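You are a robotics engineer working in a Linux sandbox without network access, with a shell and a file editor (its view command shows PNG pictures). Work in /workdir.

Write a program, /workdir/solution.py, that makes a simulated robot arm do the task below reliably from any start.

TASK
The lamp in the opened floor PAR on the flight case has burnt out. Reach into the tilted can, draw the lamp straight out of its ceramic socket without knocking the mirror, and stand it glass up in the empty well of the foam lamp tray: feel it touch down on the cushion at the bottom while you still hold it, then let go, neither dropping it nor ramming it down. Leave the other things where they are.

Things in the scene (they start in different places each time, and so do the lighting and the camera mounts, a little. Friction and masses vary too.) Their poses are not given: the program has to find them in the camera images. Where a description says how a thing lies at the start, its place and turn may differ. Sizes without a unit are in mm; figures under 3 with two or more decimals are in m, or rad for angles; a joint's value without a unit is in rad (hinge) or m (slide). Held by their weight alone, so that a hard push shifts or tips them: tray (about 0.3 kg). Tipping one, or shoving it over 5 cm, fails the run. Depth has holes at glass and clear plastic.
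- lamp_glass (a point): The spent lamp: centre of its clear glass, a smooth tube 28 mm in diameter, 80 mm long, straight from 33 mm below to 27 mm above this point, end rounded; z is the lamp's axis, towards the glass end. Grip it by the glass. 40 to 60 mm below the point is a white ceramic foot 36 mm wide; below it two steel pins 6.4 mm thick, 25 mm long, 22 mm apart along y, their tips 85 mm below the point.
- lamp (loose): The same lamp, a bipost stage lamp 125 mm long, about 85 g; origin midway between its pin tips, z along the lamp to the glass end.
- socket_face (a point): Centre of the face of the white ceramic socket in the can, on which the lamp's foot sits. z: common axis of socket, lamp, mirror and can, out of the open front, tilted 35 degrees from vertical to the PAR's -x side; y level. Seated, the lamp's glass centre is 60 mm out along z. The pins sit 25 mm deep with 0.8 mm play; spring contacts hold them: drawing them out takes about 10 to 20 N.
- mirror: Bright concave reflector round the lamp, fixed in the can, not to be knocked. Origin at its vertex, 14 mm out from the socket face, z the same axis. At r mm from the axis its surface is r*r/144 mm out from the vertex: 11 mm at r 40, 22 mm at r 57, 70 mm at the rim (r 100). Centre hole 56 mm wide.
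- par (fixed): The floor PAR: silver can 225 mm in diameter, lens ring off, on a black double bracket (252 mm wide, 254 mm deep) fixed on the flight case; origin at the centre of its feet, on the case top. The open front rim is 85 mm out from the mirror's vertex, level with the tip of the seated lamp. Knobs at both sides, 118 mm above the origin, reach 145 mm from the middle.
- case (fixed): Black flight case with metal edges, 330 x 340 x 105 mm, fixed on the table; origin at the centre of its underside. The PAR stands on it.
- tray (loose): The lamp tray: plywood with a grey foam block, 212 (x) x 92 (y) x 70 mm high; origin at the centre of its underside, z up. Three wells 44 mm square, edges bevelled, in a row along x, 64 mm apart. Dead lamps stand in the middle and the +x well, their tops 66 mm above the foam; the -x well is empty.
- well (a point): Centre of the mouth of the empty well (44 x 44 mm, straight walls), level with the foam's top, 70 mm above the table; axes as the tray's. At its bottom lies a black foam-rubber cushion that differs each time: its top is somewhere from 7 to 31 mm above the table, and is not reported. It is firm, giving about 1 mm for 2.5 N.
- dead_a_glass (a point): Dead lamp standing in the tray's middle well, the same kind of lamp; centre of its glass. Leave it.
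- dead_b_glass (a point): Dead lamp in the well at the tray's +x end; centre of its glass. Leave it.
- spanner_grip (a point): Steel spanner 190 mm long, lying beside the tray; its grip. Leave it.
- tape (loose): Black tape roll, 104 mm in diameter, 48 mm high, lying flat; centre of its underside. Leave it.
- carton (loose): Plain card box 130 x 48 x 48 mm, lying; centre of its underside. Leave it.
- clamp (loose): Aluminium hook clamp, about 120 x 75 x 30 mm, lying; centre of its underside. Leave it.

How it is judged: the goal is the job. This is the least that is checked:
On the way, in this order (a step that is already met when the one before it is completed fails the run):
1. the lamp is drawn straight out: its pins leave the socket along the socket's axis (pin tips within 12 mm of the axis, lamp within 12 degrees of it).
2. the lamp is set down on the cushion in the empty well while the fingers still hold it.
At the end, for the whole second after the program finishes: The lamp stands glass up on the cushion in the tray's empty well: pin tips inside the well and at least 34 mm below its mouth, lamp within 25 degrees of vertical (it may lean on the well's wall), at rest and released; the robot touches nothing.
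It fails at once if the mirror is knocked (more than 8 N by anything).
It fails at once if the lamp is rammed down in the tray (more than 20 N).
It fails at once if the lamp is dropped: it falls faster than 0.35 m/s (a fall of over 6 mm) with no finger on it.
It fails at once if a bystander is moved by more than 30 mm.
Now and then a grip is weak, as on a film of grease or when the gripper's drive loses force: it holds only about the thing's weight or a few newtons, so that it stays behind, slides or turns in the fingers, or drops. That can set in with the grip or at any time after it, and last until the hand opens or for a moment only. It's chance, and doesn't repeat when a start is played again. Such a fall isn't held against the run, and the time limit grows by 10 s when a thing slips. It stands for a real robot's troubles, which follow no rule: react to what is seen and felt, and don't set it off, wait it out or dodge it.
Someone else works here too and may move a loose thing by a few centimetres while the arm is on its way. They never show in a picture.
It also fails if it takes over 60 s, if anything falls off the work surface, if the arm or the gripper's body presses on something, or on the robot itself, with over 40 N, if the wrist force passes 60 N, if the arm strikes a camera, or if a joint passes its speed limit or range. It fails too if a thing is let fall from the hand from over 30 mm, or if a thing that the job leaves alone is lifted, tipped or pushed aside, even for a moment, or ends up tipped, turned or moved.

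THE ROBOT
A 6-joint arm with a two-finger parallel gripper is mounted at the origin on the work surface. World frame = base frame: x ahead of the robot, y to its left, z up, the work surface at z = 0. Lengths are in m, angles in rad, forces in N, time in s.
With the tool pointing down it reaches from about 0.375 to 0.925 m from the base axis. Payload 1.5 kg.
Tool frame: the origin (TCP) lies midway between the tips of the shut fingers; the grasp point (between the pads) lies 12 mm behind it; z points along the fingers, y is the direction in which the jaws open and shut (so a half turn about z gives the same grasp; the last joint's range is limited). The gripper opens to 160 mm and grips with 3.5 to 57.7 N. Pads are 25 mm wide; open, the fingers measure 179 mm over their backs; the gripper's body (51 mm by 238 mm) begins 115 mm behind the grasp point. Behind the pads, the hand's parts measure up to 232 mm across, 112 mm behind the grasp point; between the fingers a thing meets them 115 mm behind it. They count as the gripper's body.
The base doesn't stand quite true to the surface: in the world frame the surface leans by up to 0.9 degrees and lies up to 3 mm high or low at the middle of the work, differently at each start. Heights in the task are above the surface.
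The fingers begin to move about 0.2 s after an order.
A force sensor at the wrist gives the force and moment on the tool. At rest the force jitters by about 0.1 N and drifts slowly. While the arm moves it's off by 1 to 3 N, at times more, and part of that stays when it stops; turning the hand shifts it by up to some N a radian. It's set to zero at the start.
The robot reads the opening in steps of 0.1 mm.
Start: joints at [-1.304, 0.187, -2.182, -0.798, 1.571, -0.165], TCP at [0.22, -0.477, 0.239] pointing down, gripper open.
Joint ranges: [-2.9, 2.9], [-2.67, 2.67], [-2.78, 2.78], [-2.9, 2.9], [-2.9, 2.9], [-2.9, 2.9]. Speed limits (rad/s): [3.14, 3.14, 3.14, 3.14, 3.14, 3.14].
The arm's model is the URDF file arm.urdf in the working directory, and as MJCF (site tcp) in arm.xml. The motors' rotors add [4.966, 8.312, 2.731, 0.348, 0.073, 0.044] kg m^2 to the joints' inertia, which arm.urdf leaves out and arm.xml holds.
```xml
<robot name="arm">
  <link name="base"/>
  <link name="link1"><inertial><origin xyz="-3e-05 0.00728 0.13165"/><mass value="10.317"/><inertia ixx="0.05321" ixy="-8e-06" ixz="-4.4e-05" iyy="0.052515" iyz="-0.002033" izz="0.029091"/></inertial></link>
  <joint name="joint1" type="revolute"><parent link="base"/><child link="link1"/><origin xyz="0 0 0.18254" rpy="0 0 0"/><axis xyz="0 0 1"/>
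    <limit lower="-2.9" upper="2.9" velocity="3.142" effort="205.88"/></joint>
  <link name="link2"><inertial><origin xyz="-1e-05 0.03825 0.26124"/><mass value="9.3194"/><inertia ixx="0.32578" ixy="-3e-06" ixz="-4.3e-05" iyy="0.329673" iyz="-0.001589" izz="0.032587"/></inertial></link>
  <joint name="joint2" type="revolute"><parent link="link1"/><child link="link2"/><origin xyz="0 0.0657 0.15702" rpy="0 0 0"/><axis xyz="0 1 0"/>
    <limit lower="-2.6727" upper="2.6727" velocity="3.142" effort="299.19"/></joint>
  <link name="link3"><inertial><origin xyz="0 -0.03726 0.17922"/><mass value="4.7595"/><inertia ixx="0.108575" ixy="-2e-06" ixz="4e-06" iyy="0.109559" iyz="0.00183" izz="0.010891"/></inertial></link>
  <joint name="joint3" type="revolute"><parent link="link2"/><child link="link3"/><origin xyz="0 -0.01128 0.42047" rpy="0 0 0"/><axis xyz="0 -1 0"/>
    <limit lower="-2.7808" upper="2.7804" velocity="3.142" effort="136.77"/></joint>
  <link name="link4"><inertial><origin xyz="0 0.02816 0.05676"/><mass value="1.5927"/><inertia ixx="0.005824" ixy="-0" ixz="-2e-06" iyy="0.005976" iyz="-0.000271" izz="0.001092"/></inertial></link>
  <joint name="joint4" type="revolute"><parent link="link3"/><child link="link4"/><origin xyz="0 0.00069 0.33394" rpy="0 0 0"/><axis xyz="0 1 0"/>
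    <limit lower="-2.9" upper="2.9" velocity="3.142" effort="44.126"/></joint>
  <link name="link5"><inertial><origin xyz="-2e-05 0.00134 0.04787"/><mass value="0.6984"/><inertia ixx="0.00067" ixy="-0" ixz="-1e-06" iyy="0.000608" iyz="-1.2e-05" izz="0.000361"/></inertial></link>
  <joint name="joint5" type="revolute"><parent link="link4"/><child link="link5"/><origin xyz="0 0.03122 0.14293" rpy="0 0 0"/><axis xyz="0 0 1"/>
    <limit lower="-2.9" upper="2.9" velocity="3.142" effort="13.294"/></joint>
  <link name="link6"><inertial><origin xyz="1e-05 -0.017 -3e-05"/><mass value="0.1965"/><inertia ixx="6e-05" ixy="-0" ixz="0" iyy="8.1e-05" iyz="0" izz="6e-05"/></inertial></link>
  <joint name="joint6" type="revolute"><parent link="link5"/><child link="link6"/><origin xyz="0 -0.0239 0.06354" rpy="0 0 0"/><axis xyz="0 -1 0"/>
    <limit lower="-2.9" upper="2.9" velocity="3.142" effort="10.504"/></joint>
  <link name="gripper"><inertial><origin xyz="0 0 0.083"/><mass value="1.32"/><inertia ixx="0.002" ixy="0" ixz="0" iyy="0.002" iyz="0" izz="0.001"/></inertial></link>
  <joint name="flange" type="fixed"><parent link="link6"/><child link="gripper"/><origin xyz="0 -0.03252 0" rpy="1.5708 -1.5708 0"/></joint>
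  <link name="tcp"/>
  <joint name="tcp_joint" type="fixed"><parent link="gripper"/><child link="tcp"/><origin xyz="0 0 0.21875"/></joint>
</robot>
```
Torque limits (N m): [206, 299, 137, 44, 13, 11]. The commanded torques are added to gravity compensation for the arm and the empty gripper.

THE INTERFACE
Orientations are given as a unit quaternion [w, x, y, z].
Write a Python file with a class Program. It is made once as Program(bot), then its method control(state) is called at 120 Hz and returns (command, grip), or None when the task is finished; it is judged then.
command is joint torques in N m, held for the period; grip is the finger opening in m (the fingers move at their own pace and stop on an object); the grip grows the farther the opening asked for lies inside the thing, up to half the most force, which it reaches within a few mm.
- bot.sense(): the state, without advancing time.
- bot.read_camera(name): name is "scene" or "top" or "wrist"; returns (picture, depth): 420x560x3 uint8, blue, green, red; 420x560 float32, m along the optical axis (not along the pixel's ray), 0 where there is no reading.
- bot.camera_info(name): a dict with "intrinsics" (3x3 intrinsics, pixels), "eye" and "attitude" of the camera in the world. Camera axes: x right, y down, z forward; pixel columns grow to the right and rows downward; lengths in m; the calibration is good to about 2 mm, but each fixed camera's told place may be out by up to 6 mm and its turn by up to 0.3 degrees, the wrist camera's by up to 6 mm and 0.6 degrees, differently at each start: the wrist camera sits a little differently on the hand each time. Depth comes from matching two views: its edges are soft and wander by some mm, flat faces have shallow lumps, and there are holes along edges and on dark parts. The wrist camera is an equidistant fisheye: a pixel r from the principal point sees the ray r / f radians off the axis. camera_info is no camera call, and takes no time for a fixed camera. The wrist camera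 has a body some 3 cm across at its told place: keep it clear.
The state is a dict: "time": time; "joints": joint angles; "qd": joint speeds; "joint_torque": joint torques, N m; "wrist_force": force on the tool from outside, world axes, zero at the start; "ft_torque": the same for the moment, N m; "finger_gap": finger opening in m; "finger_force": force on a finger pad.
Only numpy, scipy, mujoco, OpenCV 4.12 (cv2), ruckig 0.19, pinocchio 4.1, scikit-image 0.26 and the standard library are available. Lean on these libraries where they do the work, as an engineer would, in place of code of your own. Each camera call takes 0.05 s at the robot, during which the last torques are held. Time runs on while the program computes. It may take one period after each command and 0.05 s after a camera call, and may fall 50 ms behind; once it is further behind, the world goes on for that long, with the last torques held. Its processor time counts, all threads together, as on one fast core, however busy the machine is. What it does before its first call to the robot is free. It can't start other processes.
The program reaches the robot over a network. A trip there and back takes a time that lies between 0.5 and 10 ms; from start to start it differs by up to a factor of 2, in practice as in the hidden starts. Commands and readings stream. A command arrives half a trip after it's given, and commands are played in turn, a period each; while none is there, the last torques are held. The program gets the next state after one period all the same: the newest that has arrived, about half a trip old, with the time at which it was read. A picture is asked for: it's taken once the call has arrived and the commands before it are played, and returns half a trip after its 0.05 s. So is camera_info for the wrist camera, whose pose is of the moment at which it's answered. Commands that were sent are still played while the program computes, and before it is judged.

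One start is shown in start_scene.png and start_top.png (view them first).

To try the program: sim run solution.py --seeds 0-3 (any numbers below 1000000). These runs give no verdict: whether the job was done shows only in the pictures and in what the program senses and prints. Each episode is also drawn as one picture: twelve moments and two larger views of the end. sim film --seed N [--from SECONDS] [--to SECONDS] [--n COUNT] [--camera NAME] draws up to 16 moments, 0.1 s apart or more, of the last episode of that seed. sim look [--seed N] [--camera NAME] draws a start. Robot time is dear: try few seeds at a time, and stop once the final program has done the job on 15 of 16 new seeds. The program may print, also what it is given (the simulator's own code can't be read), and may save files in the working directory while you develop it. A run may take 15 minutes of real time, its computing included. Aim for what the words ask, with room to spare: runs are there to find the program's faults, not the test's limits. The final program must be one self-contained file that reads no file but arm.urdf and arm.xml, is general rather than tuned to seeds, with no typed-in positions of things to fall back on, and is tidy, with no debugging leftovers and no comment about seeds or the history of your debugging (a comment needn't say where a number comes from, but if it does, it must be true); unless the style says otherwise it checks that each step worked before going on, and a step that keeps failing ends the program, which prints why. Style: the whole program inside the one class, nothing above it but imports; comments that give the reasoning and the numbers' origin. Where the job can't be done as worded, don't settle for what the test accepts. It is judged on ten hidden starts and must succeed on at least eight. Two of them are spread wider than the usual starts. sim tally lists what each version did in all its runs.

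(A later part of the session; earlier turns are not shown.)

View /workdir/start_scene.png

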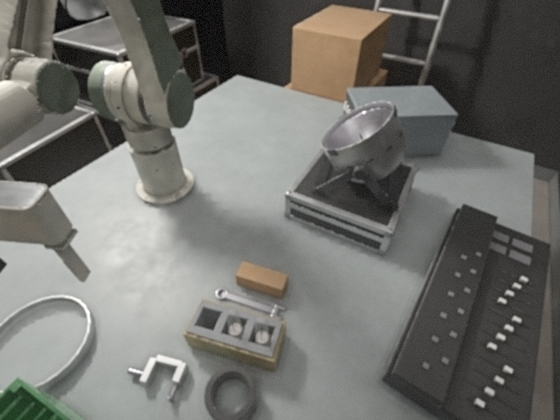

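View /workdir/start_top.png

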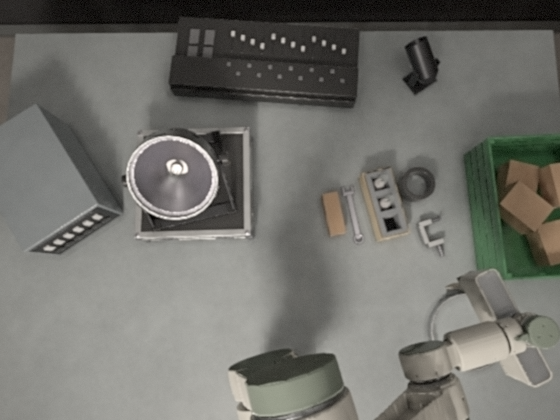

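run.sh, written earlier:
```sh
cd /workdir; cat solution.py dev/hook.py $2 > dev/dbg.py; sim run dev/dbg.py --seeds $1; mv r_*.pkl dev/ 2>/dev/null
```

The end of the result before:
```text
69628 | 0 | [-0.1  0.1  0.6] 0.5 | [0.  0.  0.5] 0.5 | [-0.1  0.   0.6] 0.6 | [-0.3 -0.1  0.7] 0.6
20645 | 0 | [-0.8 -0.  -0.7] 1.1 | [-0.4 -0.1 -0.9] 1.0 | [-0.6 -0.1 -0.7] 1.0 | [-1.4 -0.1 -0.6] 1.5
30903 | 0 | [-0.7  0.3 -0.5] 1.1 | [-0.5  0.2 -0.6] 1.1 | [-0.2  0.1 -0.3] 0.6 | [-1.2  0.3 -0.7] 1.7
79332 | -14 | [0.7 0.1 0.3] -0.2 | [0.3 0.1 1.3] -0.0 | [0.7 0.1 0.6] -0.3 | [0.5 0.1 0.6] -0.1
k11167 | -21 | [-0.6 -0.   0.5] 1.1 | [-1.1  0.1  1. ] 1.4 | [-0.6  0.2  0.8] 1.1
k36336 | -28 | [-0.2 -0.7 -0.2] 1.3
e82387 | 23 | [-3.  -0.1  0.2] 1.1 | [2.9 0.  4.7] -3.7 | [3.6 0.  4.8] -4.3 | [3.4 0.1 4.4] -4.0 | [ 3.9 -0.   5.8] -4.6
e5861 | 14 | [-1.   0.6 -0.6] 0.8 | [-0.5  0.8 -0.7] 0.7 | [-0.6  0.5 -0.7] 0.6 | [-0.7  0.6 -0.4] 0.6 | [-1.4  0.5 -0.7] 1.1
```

```bash
cd /workdir/dev; sed -i 's/TILT + 0.25/TILT + 0.4/; s/0.012/0.018/' turn.py; sh run.sh 15 dev/turn.py; sh run.sh 17-20
```

```bash
cd /workdir; sed -n 1,420p solution.py; awk 'length>120{print FILENAME": "FNR": "length}' solution.py; wc -l solution.py
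```

```text
seed 15: ran (44.58 s, 0.14 s of it while the program computed)
  peaks (forces smoothed over 0.04 s; joint_speed as a share of its limit): {'wrist_N': 6.53, 'joint_speed': 0.71}
  printed:
    0.47 tray True [ 0.6438 -0.2951  3.0236]
    5.47 par [0.6413 0.249  0.2194] -0.087 [-1.1719  5.579   0.     -0.324   0.4157  0.    ]
    8.74 held [-7.1  0.   4.7] [22.9  0. ] gap 27.2 f 28.9
    10.69 held [-9.2 -0.6  5.5] [24.  0.] gap 27.2 f 28.9
    15.62 tray True [ 0.6443 -0.301  -0.1093]
    cushion seen 53 below
    16.12 held [-6.4  0.2  4.5] [19.2  0. ] gap 27.2 f 28.9
    17.79 tray True [ 0.6413 -0.3    -0.1167]
    18.29 held [-8.8 -0.2  5.3] [23.9 -0. ] gap 27.2 f 28.8
    19.89 tray True [ 0.6418 -0.3002 -0.1258]
    20.39 held [-8.6 -0.2  5.3] [24. -0.] gap 27.2 f 28.8
    23.87 held [1.7 1.  4.5] [ 3.6 -0. ] gap 27.2 f 28.8
    The lamp did not reach the cushion; lifting it to aim again.
    25.60 tray True [ 0.6411 -0.3    -0.1155]
    26.10 held [-9.5 -0.2  6.1] [24.  0.] gap 27.2 f 28.8
    27.44 tray True [ 0.642  -0.2999 -0.1223]
    27.94 held [-8.5  0.1  4.7] [23.9 -0.1] gap 27.2 f 28.8
    31.42 held [2.1 1.2 0.8] [ 5.4 -0. ] gap 27.2 f 28.9
    The lamp did not reach the cushion; lifting it to aim again.
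    33.13 tray True [ 0.641  -0.2999 -0.1163]
    33.63 held [-9.1 -0.1  5. ] [24.1 -0. ] gap 27.2 f 28.9
    34.98 tray True [ 0.6416 -0.2999 -0.1263]
    35.48 held [-7.1  0.4  6. ] [19.7 -0.1] gap 27.2 f 28.8
    36.42 tray True [ 0.642  -0.3004 -0.1272]
    36.92 held [-9.5 -0.1  6.1] [24.  0.] gap 27.2 f 28.9
    37.87 tray True [ 0.642  -0.3002 -0.1275]
    38.37 held [-8.4 -0.   4.6] [24. -0.] gap 27.2 f 28.9
    41.85 held [1.7 1.  3.3] [ 4.5 -0. ] gap 27.2 f 28.9
    The lamp did not reach the cushion; lifting it to aim again.
    Stopped: the lamp did not reach the cushion in three tries.
    log 82387 43.1417
seed 15 drawn, picture: /workdir/pics/film_42_15.png
1 run
seed 17: ran (21.89 s, 0.05 s of it while the program computed)
  peaks (forces smoothed over 0.04 s; joint_speed as a share of its limit): {'wrist_N': 7.83, 'joint_speed': 0.71}
  printed:
    0.47 tray True [ 0.51   -0.2302  0.0725]
    5.10 par [0.4861 0.1808 0.2228] -0.22 [-4.8612  0.806   0.      1.5096 -0.4323  0.    ]
    7.72 held [ 0.6  0.1 -8.9] [-14.  -0.] gap 27.3 f 28.8
    9.13 held [ 1.  -0.5 -8.5] [-13.6   0.1] gap 27.3 f 28.8
    14.25 tray True [ 0.5198 -0.2408  0.0751]
    cushion seen 50 below
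    14.28 held [ 1.2 -0.2 -8.6] [-14.  -0.] gap 27.3 f 28.8
    15.72 tray True [ 0.5194 -0.2409  0.072 ]
    15.76 held [ 1.4 -0.2 -9. ] [-13.8  -0. ] gap 27.3 f 28.8
    18.55 held [ 1.  -0.4 -8.5] [-13.7  -0. ] gap 27.3 f 28.9
    Touched down with 4.2 N, pins 52 mm below the mouth.
    Done: the lamp stands in the well.
    log 80407 20.5417
seed 18: ran (23.04 s, 0.1 s of it while the program computed)
  peaks (forces smoothed over 0.04 s; joint_speed as a share of its limit): {'wrist_N': 6.98, 'joint_speed': 0.71}
  printed:
    0.52 tray True [0.5306 0.2368 0.055 ]
    4.82 par [ 0.6581 -0.2172  0.2231] 0.058 [ 1.813  -1.1828  0.      0.0607 -0.3816  0.    ]
    7.39 held [-0.2  0.3 -8.9] [ 0.  -0.1] gap 27.3 f 28.8
    The lamp stayed in its socket, -1 mm out; gripping again.
    8.91 held [ 0.7  0.2 -9.4] [-0.1 -0.1] gap 27.3 f 28.8
    10.33 held [ 1.  -0.3 -8.2] [ 0.4 -0. ] gap 27.3 f 28.8
    14.64 tray True [0.5295 0.2349 0.0474]
    cushion seen 63 below
    14.68 held [ 1.  -0.4 -8.4] [0.4 0. ] gap 27.3 f 28.8
    16.07 tray True [0.5295 0.2348 0.045 ]
    16.11 held [ 1.  -0.3 -8.5] [0.6 0. ] gap 27.3 f 28.8
    19.59 held [ 0.9 -0.2 -8.3] [ 0.9 -0. ] gap 27.3 f 28.8
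    Touched down with 3.9 N, pins 65 mm below the mouth.
    Done: the lamp stands in the well.
    log 86512 21.6917
seed 19: ran (14.97 s)
  peaks (forces smoothed over 0.04 s; joint_speed as a share of its limit): {'wrist_N': 7.3, 'joint_speed': 0.71}
  printed:
    0.47 tray True [0.475  0.1857 0.0198]
    4.57 par [ 0.5873 -0.3458  0.2138] -0.155 [-0.8823  3.1625  0.      0.3989 -0.345   0.    ]
    7.22 held [-0.2  0.1 -8.9] [ 0. -0.] gap 27.3 f 28.8
    The lamp stayed in its socket, 19 mm out; gripping again.
    9.47 held [ 0.7  0.  -9.5] [-0.1 -0.1] gap 16.1 f 0.0
    The lamp got away; looking for it.
    12.88 tray True [0.4762 0.1724 0.0148]
    Stopped: the lamp fell where the hand cannot get a usable grip on it.
    log 68014 13.6667
seed 20: ran (21.35 s)
  peaks (forces smoothed over 0.04 s; joint_speed as a share of its limit): {'wrist_N': 6.49, 'joint_speed': 0.71}
  printed:
    0.47 tray True [0.5413 0.2052 0.3272]
    4.72 par [ 0.5631 -0.2458  0.2204] -0.067 [-0.7949  0.0026  0.     -0.4535  0.1     0.    ]
    7.49 held [-0.1 -0.1 -8.9] [-0.  0.] gap 27.3 f 28.8
    8.91 held [ 0.5  0.1 -9. ] [ 0.3 -0. ] gap 27.3 f 28.8
    13.26 tray True [0.5453 0.2106 0.3385]
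    cushion seen 58 below
    13.29 held [ 0.5  0.  -8.8] [ 0.1 -0. ] gap 27.3 f 28.8
    14.81 tray True [0.5457 0.2106 0.34  ]
    14.84 held [ 0.6  0.1 -9. ] [ 0.3 -0. ] gap 27.3 f 28.8
    18.02 held [ 0.4  0.1 -8.8] [ 1.1 -0. ] gap 27.3 f 28.8
    Touched down with 3.7 N, pins 59 mm below the mouth.
    Done: the lamp stands in the well.
    log 50150 20.05
seed 17 drawn, picture: /workdir/pics/film_46_17.png
seed 18 drawn, picture: /workdir/pics/film_46_18.png
seed 19 drawn, picture: /workdir/pics/film_46_19.png
seed 20 drawn, picture: /workdir/pics/film_46_20.png
4 run
```

```text
from itertools import product
from types import SimpleNamespace

import cv2
import mujoco
import numpy as np
import ruckig
from scipy.optimize import least_squares
from scipy.spatial.transform import Rotation
from skimage.feature import peak_local_max


class Program:
    """Draws the spent lamp from the PAR and stands it in the tray's empty well.

    The top camera finds the PAR and the tray roughly; the wrist camera measures them, and
    the lamp in the fingers, closely. Only depth is used, so the lighting matters little:
    the mirror is a known paraboloid, the foam a known outline, the glass a hole of known shape.

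    The job is a generator: each `yield` is one control period, in which the servo tracks
    the joint reference `self.q`. Long computations yield too, so that the servo keeps running.
    A pose (p, R) is the TCP's; a lamp is (centre of the glass, axis towards the glass end).
    """

    DT = 1 / 120

    # Dimensions from the task description.
    TILT = np.radians(35)       # of the PAR's axis
    MIRROR_CURVE = 0.144        # the mirror is z = r^2 / this
    SEATED = 0.060 - 0.014      # mirror's vertex to the centre of the seated glass
    RIM_TOP = 0.085 * np.cos(TILT) + 0.1125 * np.sin(TILT)  # can's top above the vertex
    GLASS_RADIUS = 0.014
    PIN_TIPS = 0.085            # below the centre of the glass
    FOAM_TOP = 0.070
    WELL_PITCH = 0.064
    CUSHION = (0.007, 0.031)    # lowest and highest top of the cushion
    BITE = 0.012                # fingertips to grasp point

    GRIP_AT = 0.003             # above the glass centre: fingertips stay 13 mm over the foam
    HOVER = 0.165               # pin height that clears the dead lamps (136 mm) by about 3 cm
    OPEN = 0.056                # 14 mm each side of the glass, yet far inside the mirror
    NARROW = 0.044              # 8 mm each side: for a lamp that has fallen among other things
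    SHUT = 0.015                # far enough inside the glass for the full grip
    EMPTY = 0.022               # below this opening the fingers cannot be on the 28 mm tube
    BUMP = 5.5                  # N: over the moving sensor's 3 N error, under the mirror's 8 N
    TOUCH = 3.0                 # N: 1.2 mm into the cushion; slow moves add only about 1 N

    BANDWIDTH = 22.0            # rad/s: low enough for a period plus a network trip of delay
    # Joint friction fitted to logged moves; only 80 % is fed forward, so as never to overdo it.
    DRY_FRICTION = 0.8 * np.array([3.0, 3.9, 1.9, 0.62, 0.18, 0.13])
    VISCOUS_FRICTION = 0.8 * np.array([2.7, 0.5, 0.58, 0.3, 0.1, 0.14])
    # At most 70 % of the speed limit, and gentle enough to add little to the load on the grip.
    JOINT_SPEED = np.array([1.3, 1.0, 1.2, 1.8, 1.8, 2.2])
    JOINT_ACCELERATION = np.array([2.5, 2.0, 2.5, 4.0, 5.0, 8.0])

    class Failed(Exception):
        """A step cannot be done; the program ends."""

    class Lost(Exception):
        """The lamp is neither in the fingers nor where it should be."""

    def __init__(self, bot):
        self.model = mujoco.MjModel.from_xml_path("arm.xml")
        self.model.opt.gravity[:] = 0       # the robot compensates gravity itself
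        self.data = mujoco.MjData(self.model)
        cv2.setNumThreads(1)
        self.bot = bot
        self.state = bot.sense()
        self.q = self.state["joints"].copy()
        self.last_q, self.last_qd = self.q.copy(), np.zeros(6)
        self.integral = np.zeros(6)
        self.compliant = False              # freezes the integral, so that contact can guide the hand
        self.push = np.zeros(3)             # force fed forward at the TCP
        self.force = np.zeros(3)            # wrist force, smoothed over about three periods
        self.grip = self.OPEN
        self.fold = 2.55                    # most elbow bend planned: keeps the wrist 0.23 m from the shoulder
        self.camera_place = None            # of the wrist camera, in the tool frame
        self.rays = {}                      # per camera: each pixel's ray at unit depth
        self.mount = np.zeros(6)            # wrist camera's shift and turn from its told place
        self.table = None                   # z = table . (x, y, 1)
        self.obstacles = None               # points on everything taller than the tray
        self.vertex = self.axis = self.par_yaw = None
        self.tray = None                    # x, y, yaw
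        self.tray_checked = False           # seen again since the lamp was last carried to it
        self.cushion = None                 # height of its top, as seen
        self.heading = None                 # of the hand, for setting the lamp down
        self.held = None                    # the lamp in the tool frame, while it is gripped
        self.task = self.job()

    def control(self, state):
        self.state = state
        self.force = self.force + 0.3 * (state["wrist_force"] - self.force)
        try:
            next(self.task)
        except StopIteration:
            return None
        except self.Failed as reason:
            print(f"Stopped: {reason}.")
            return None
        return self.torques(), self.grip

    # ------------------------------------------------------------------ the job

    def job(self):
        yield from self.survey()
        fetch = self.draw_lamp((yield from self.inspect_par()))
        for _ in range(3):
            try:
                yield from fetch
                yield from self.carry()
                yield from self.set_down()
                yield from self.release()
                print("Done: the lamp stands in the well.")
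                return
            except self.Lost:
                print("The lamp got away; looking for it.")
                fetch = self.pick_up()
        raise self.Failed("the lamp got away three times")

    def survey(self):
        view = yield from self.look("top")
        self.fit_table(view)
        yield from self.find_mirror(view)
        # Search all that the arm reaches ahead of its base.
        if not (yield from self.find_tray(view, np.array([0.5, 0.0]), (0.5, 0.9))):
            raise self.Failed("no tray in the top camera's picture")
        ends = [self.glass_share(view, self.on_tray(x, 0.1)) for x in (-self.WELL_PITCH, self.WELL_PITCH)]
        if abs(ends[0] - ends[1]) < 0.25:
            raise self.Failed("cannot tell which end well of the tray is empty")
        if ends[0] > ends[1]:
            self.tray[2] -= np.pi
        # Whatever is taller than the PAR, or lies round the hand, is the arm itself.
        points = view.points[::3, ::3][view.valid[::3, ::3]]
        keep = (self.height(points) > self.FOAM_TOP + 0.015) & (points[:, 2] < self.vertex[2] + self.RIM_TOP + 0.01)
        keep &= np.linalg.norm(points[:, :2] - view.tcp[:2], axis=1) > 0.17
        self.obstacles = np.vstack([points[keep], self.bot.camera_info("scene")["eye"]])

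    def inspect_par(self):
        """Measures the mirror and the wrist camera's mount; returns the hand's attitude for the grasp."""
        glass = self.vertex + self.SEATED * self.axis
        # Along the axis if possible; near the base the elbow would fold too far, so stand the hand up.
        # Only if that is not enough is the elbow let to within 0.1 rad of its stop.
        for self.fold, tilt in product((self.fold, 2.68), np.linspace(self.TILT, 0, 6)):
            R = self.frame(self.par_yaw, tilt)
            if all(self.solve(glass + out * self.axis, R) is not None for out in (-0.02, 0.03, 0.08, 0.13)):
                # From 125 mm back the whole mirror is in view. A quarter turn of the last joint
                # between two pictures separates the camera's mounting error from the mirror's place.
                square = self.solve(glass - 0.125 * R[:, 2], R)
                if square is not None:
                    break
            yield
        else:
            raise self.Failed("the lamp is out of reach")
        turned = square - np.r_[np.zeros(5), np.copysign(np.pi / 2, square[5])]
        yield from self.travel_over(turned, 0.06)
        views = [(yield from self.look("wrist"))]
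        yield from self.travel([square])
        views.append((yield from self.look("wrist")))
        yield from self.refine_mirror(views)
        if self.glass_share(views[1], self.vertex + self.SEATED * self.axis) < 0.5:
            raise self.Failed("no lamp glass at the centre of the mirror")
        return self.frame(self.par_yaw, tilt)

    def draw_lamp(self, R):
        seat, drawn = self.vertex + self.SEATED * self.axis, 0.0
        for _ in range(4):
            lamp = (seat + max(drawn, 0) * self.axis, self.axis)
            yield from self.grasp(lamp, R, self.BITE, self.OPEN)
            # The pins are 25 mm long; at 32 mm they are out even after a little slip.
            yield from self.pull(0.032 - max(drawn, 0))
            view = yield from self.look("wrist")
            seen = yield from self.find_lamp(view, [self.held_lamp(), lamp] + self.slipped_lamps())
            seen = seen or self.held_lamp()     # if it cannot be made out, it is still felt
            drawn = (seen[0] - seat) @ self.axis
            # Askew, or with under 5 mm of pin left in the socket, the lamp would fall if let go.
            if drawn > 0.020 or seen[1] @ self.axis < np.cos(np.radians(12)):
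                self.hold(seen)
                # 120 mm from its seat the pin tips are about level with the can's rim.
                yield from self.line(self.fk(self.q)[0] + (0.12 - np.clip(drawn, 0, 0.04)) * self.axis, R, 0.16)
                return
            print(f"The lamp stayed in its socket, {drawn * 1000:.0f} mm out; gripping again.")
        raise self.Failed("the lamp stayed in its socket through four pulls")

    def pull(self, distance):
        zero = self.force

        def resist():
            # Feeding most of the contacts' drag forward keeps the soft wrist from bending off the axis.
            drag = (zero - self.force) @ self.axis
            self.push += 0.3 * (0.85 * np.clip(drag, 0, 25) * self.axis - self.push)
            # Stop if it takes far more than the 20 N stated, or if the grip (29 N) gives way.
            return drag > 35 or self.state["finger_force"] < 10

        p, R = self.fk(self.q)
        try:
            yield from self.line(p + distance * self.axis, R, 0.03, resist)
        finally:
            self.push, self.compliant = np.zeros(3), False

    def grasp(self, lamp, R, bite, opening):
        p = self.grasp_point(lamp, R, bite)
        yield from self.open_hand(opening)
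        # The last 20 mm go slowly, so that a bump is stopped before it becomes a knock.
        stages = [(p - 0.02 * R[:, 2], 0.12)] if np.linalg.norm(p - self.fk(self.q)[0]) > 0.04 else []
        for target, speed in stages + [(p, 0.04)]:
            if (yield from self.line(target, R, speed, self.feel(self.BUMP))):
                raise self.Failed("the fingers met something on their way to the glass")
        yield from self.wait(0.1)
        self.grip, self.compliant = self.SHUT, True
        yield from self.wait(0.5)           # 0.2 s until the fingers start, about 0.2 s to close
        if self.state["finger_gap"] > 0.032:
            raise self.Failed("the fingers closed on something wider than the glass")
        self.hold(lamp)
        if self.dropped():
            raise self.Lost

    def open_hand(self, opening=OPEN):
        self.grip, self.held = opening, None
        for _ in range(round(1.5 / self.DT)):
            if abs(self.state["finger_gap"] - opening) < 0.003:
                self.compliant = False
                return
            yield
        raise self.Failed("the fingers do not open")

    def carry(self):
        """Brings the lamp over the well, with the tray in the wrist camera's view."""
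        self.heading, self.tray_checked = None, False
        if np.radians(-32) < np.arcsin(self.held[1][0]) < np.radians(10):
            yield from self.hover()
            return
        # To hold this lamp upright the hand must slant so far that it cannot see the tray: look first.
        p = self.on_tray(-self.WELL_PITCH, self.HOVER + self.PIN_TIPS)
        lookout = self.solve(p, self.frame(self.tray[2], 0))
        if lookout is None:
            raise self.Failed("the tray is out of reach")
        yield from self.travel_over(lookout, 0.11)

    def hover(self):
        self.heading = yield from self.plan_placing(self.held)
        if self.heading is None:
            raise self.Failed("no clear way to stand the lamp in the well")
        # The pins hang about 8 cm below the TCP, and so pass 3 cm over the can.
        yield from self.travel_over(self.solve(*self.placing(self.held, self.heading, self.HOVER)), 0.11)

    def set_down(self):
        for _ in range(3):
            if (yield from self.aim()) and (yield from self.touch_down()):
                return
            print("The lamp did not reach the cushion; lifting it to aim again.")
            p, R = self.fk(self.q)
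            yield from self.line(p + [0, 0, self.HOVER - self.pin_height(self.held_lamp())], R, 0.15)
        raise self.Failed("the lamp did not reach the cushion in three tries")

    def aim(self):
        """Brings the pins just over the mouth, looking anew after every move.

        The tray may have been moved and the lamp may have slipped. Both are measured in the same
        picture, so what is left of the camera's error largely cancels.
        """
        for _ in range(6):
            view = yield from self.look("wrist")
            self.fit_table(view)
            # Once the tray has been seen from close by, only a good view of it may overrule that.
            found = yield from self.find_tray(view, self.tray[:2], least=0.5 if self.tray_checked else 0.35)
            if not (found or self.tray_checked):
                raise self.Failed("the wrist camera does not find the tray")
            if not self.tray_checked:
                self.tray_checked, self.cushion = True, self.see_cushion(view)
            yield from self.see_held(view)
            if self.heading is None or not self.can_place(self.held, self.heading):
                yield from self.hover()
                continue
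            centre, axis = lamp = self.held_lamp()
            miss = np.linalg.norm((centre - 0.06 * axis - self.on_tray(-self.WELL_PITCH, 0))[:2])
            low = self.pin_height(lamp) < self.FOAM_TOP + 0.025
            # The foot has 4 mm of room each side; a miss below that is taken out on the way down.
            if low and miss < 0.004:
                return True
            # Far off the well, move over at this height first: the dead lamps are in the way below.
            height = self.FOAM_TOP + 0.012 if low or miss < 0.02 else self.HOVER
            if (yield from self.line(*self.placing(self.held, self.heading, height), 0.12, self.feel(self.BUMP))):
                return False
        return False

    def touch_down(self):
        """Lowers the lamp until the cushion carries it; False if it stopped on anything else."""
        zero = self.force
        # Until the foot is 10 mm over the mouth only the thin pins are in the well.
        if (yield from self.line(*self.placing(self.held, self.heading, 0.055), 0.06, self.feel(self.BUMP))):
            return False
        # No deeper than 4 mm into the lowest cushion, nor than the fingertips 3 mm over the foam.
        p, R = self.fk(self.q)
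        corner = self.height(p) - 0.0125 * abs(R[2, 0])
        reach = min(0.055 - self.CUSHION[0] + 0.004, corner - self.FOAM_TOP - 0.003)
        # At 20 mm/s the cushion's force grows by only 0.4 N a period. A real touch lasts at rest.
        for _ in range(4):
            stopped = yield from self.line(p - [0, 0, reach], R, 0.02, lambda: self.force[2] - zero[2] > self.TOUCH)
            view = yield from self.look("wrist")
            load = self.force[2] - zero[2]
            if load > self.TOUCH / 2 or not stopped:
                break
        before = self.pin_height(self.held_lamp())
        yield from self.see_held(view)
        pins = self.pin_height(self.held_lamp())
        # A weak grip passes on little force; there the lamp is seen to ride up in the fingers.
        carried = load > self.TOUCH / 2 or pins - before > 0.003
        # With the foot caught on the mouth the pins would be 14 mm or more over the cushion: allow half.
        if not carried or pins > self.cushion + 0.007:
            return False
        print(f"Touched down with {load:.1f} N, pins {(self.FOAM_TOP - pins) * 1000:.0f} mm below the mouth.")
        # Ease off to about twice the lamp's weight, so that the cushion does not toss it when let go.
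        if load > 2:
            yield from self.line(self.fk(self.q)[0] + [0, 0, 0.002], R, 0.003, lambda: self.force[2] - zero[2] < 2)
        return True

    def release(self):
        centre = self.held_lamp()[0]
        yield from self.open_hand()
        p, R = self.fk(self.q)
        yield from self.line(p + [0, 0, 0.09], R, 0.15)     # fingertips about 4 cm over the lamp
        if self.glass_share((yield from self.look("wrist")), centre) < 0.3:
            raise self.Lost

    # ------------------------------------------------------------------ a fallen lamp

    def pick_up(self):
        yield from self.open_hand()
        lamp, overview = yield from self.search()
        for _ in range(3):
            R, bite, start = yield from self.plan_grasp(lamp, overview)
            if abs(start - self.q).max() < 0.5:
                yield from self.travel([start])
            else:
                yield from self.travel_over(start, 0.06)
            guesses = [(lamp[0] + shift * lamp[1], lamp[1]) for shift in (0, -0.02, 0.02)]
            view = yield from self.look("wrist")
            planned, lamp = lamp, (yield from self.find_lamp(view, guesses))
            # Other glass in the line of sight spoils the fit; then it is enough that nothing has moved.
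            if lamp is None and self.glass_share(view, planned[0]) > 0.9:
                lamp = planned if len(self.foot_points(view, *planned, 0.007)[0]) > 20 else None
            if lamp is None or np.linalg.norm(self.dead_lamps() - lamp[0], axis=1).min() < 2 * self.GLASS_RADIUS:
                raise self.Lost
            # Plan again if it has rolled on, or lies otherwise than it seemed to from afar.
            if np.linalg.norm(lamp[0] - planned[0]) < 0.008 and lamp[1] @ planned[1] > np.cos(np.radians(10)):
                break
        else:
            raise self.Failed("the fallen lamp does not stay where it was seen")
        # Aim no lower than was found to be clear.
        lamp[0][2] = max(lamp[0][2], planned[0][2])
        yield from self.grasp(lamp, R, bite, self.NARROW)
        self.compliant = False
        if (yield from self.line(self.fk(self.q)[0] + 0.08 * self.way_out(lamp), R, 0.08, self.feel(self.BUMP + 1))):
            raise self.Failed("the fallen lamp is caught on something")

    @staticmethod
    def way_out(lamp):
        """A lamp that stands is in some hole and leaves along its axis; one that lies goes straight up."""
        return lamp[1] if lamp[1][2] > 0.7 else np.array([0, 0, 1.0])

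    def search(self):
        """Looks down on where the lamp was lost, then along the way from the tray to the PAR."""
        lost, tray_seen = self.fk(self.q)[0][:2], False
        for spot in (lost, self.tray[:2], (self.tray[:2] + self.vertex[:2]) / 2, self.vertex[:2]):
            # From 0.1 m short of the spot, where the fingers do not hide it, but not too near the base.
            xy = spot * max(1 - 0.1 / np.linalg.norm(spot), 0.33 / np.linalg.norm(spot))
            lookout = self.solve(np.r_[xy, self.vertex[2] + self.RIM_TOP + 0.06], self.frame(np.arctan2(xy[1], xy[0]), 0))
            if lookout is None:
                continue
            yield from self.travel_over(lookout, 0.06)
            view = yield from self.look("wrist")
            self.fit_table(view)
            # The dead lamps look just the same, so touch nothing before knowing where the tray is now.
            tray_seen = tray_seen or (yield from self.find_tray(view, self.tray[:2]))
            if not tray_seen:
                continue
            for outline in self.glass_outlines(view):
                if any(self.within(view, outline, dead) > -3 for dead in self.dead_lamps()):
                    continue
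                lamp = yield from self.find_lamp(view, self.lamps_behind(view, outline), fallen=True)
                if lamp is not None:
                    return lamp, view
        raise self.Failed("the fallen lamp is nowhere to be seen")

    def could_have_fallen(self, view, centre, axis):
        """True if the foot is in the empty well, or stands proud of what is to each side of it.

        That rules out a lamp fitted the wrong way round, with the table taken for its foot.
        """
        foot = centre - 0.05 * axis
        if axis[2] > 0.85 and abs(self.height(foot) - 0.055) < 0.025:
            return np.linalg.norm((foot - self.on_tray(-self.WELL_PITCH, 0))[:2]) < 0.02
        side = np.cross(axis, view.eye - foot)
        flanks = foot + np.outer([-0.028, -0.025, 0.025, 0.028], side / np.linalg.norm(side))
        beyond = self.beyond(view, flanks)[1]
        return np.sum(beyond > 0.004) >= 2

    def plan_grasp(self, lamp, view):
        """The clear grasp nearest to the lamp's axis from which it can also be stood in the well."""
        centre, axis = lamp
        # Leave out the hand (its fingertips are 0.22 m from the camera) and the smear round it and the glass.
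        hand = view.valid & (np.linalg.norm(view.points - view.eye, axis=-1) < 0.26)
        smear = cv2.polylines(cv2.dilate(np.uint8(hand), np.ones((11, 11))), self.glass_outlines(view), True, 1, 5)
        points = view.points[view.valid & (smear == 0)][::2]
        yield
        points = points[(np.linalg.norm(points - centre, axis=1) < 0.25) & (self.off_foot(points, *lamp) > 0.007)]
        farther = self.obstacles[np.linalg.norm(self.obstacles - centre, axis=1) > 0.12]
        points = np.vstack([points, farther, self.dead_glass()])
        # Level jaws; for a lamp that stands, jaws across the tray, away from the dead lamps.
        level = np.cross(axis, [0, 0, 1]) if axis[2] < 0.95 else np.cross(self.frame(self.tray[2], 0)[:, 0], axis)
        level /= np.linalg.norm(level)
        for slant, roll, side, bite in product(np.radians([0, 15, 30, 45, 60, 75, 90]), np.radians([0, 20, -20]),
                                               (1, -1), (self.BITE, 0.005, 0.001)):
            # A short bite keeps the fingertips off the table, but the pads must reach past the lamp's axis.
            if bite < self.BITE and (slant < 0.5 or bite * np.sin(slant) + 0.0125 * np.cos(slant) < 0.0045):
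                continue
            yield
            y = self.turn(roll * axis) @ level
            z = self.turn(slant * y) @ -axis
            R = np.c_[np.cross(side * y, z), side * y, z]
solution.py: 367: 122
963 solution.py
```

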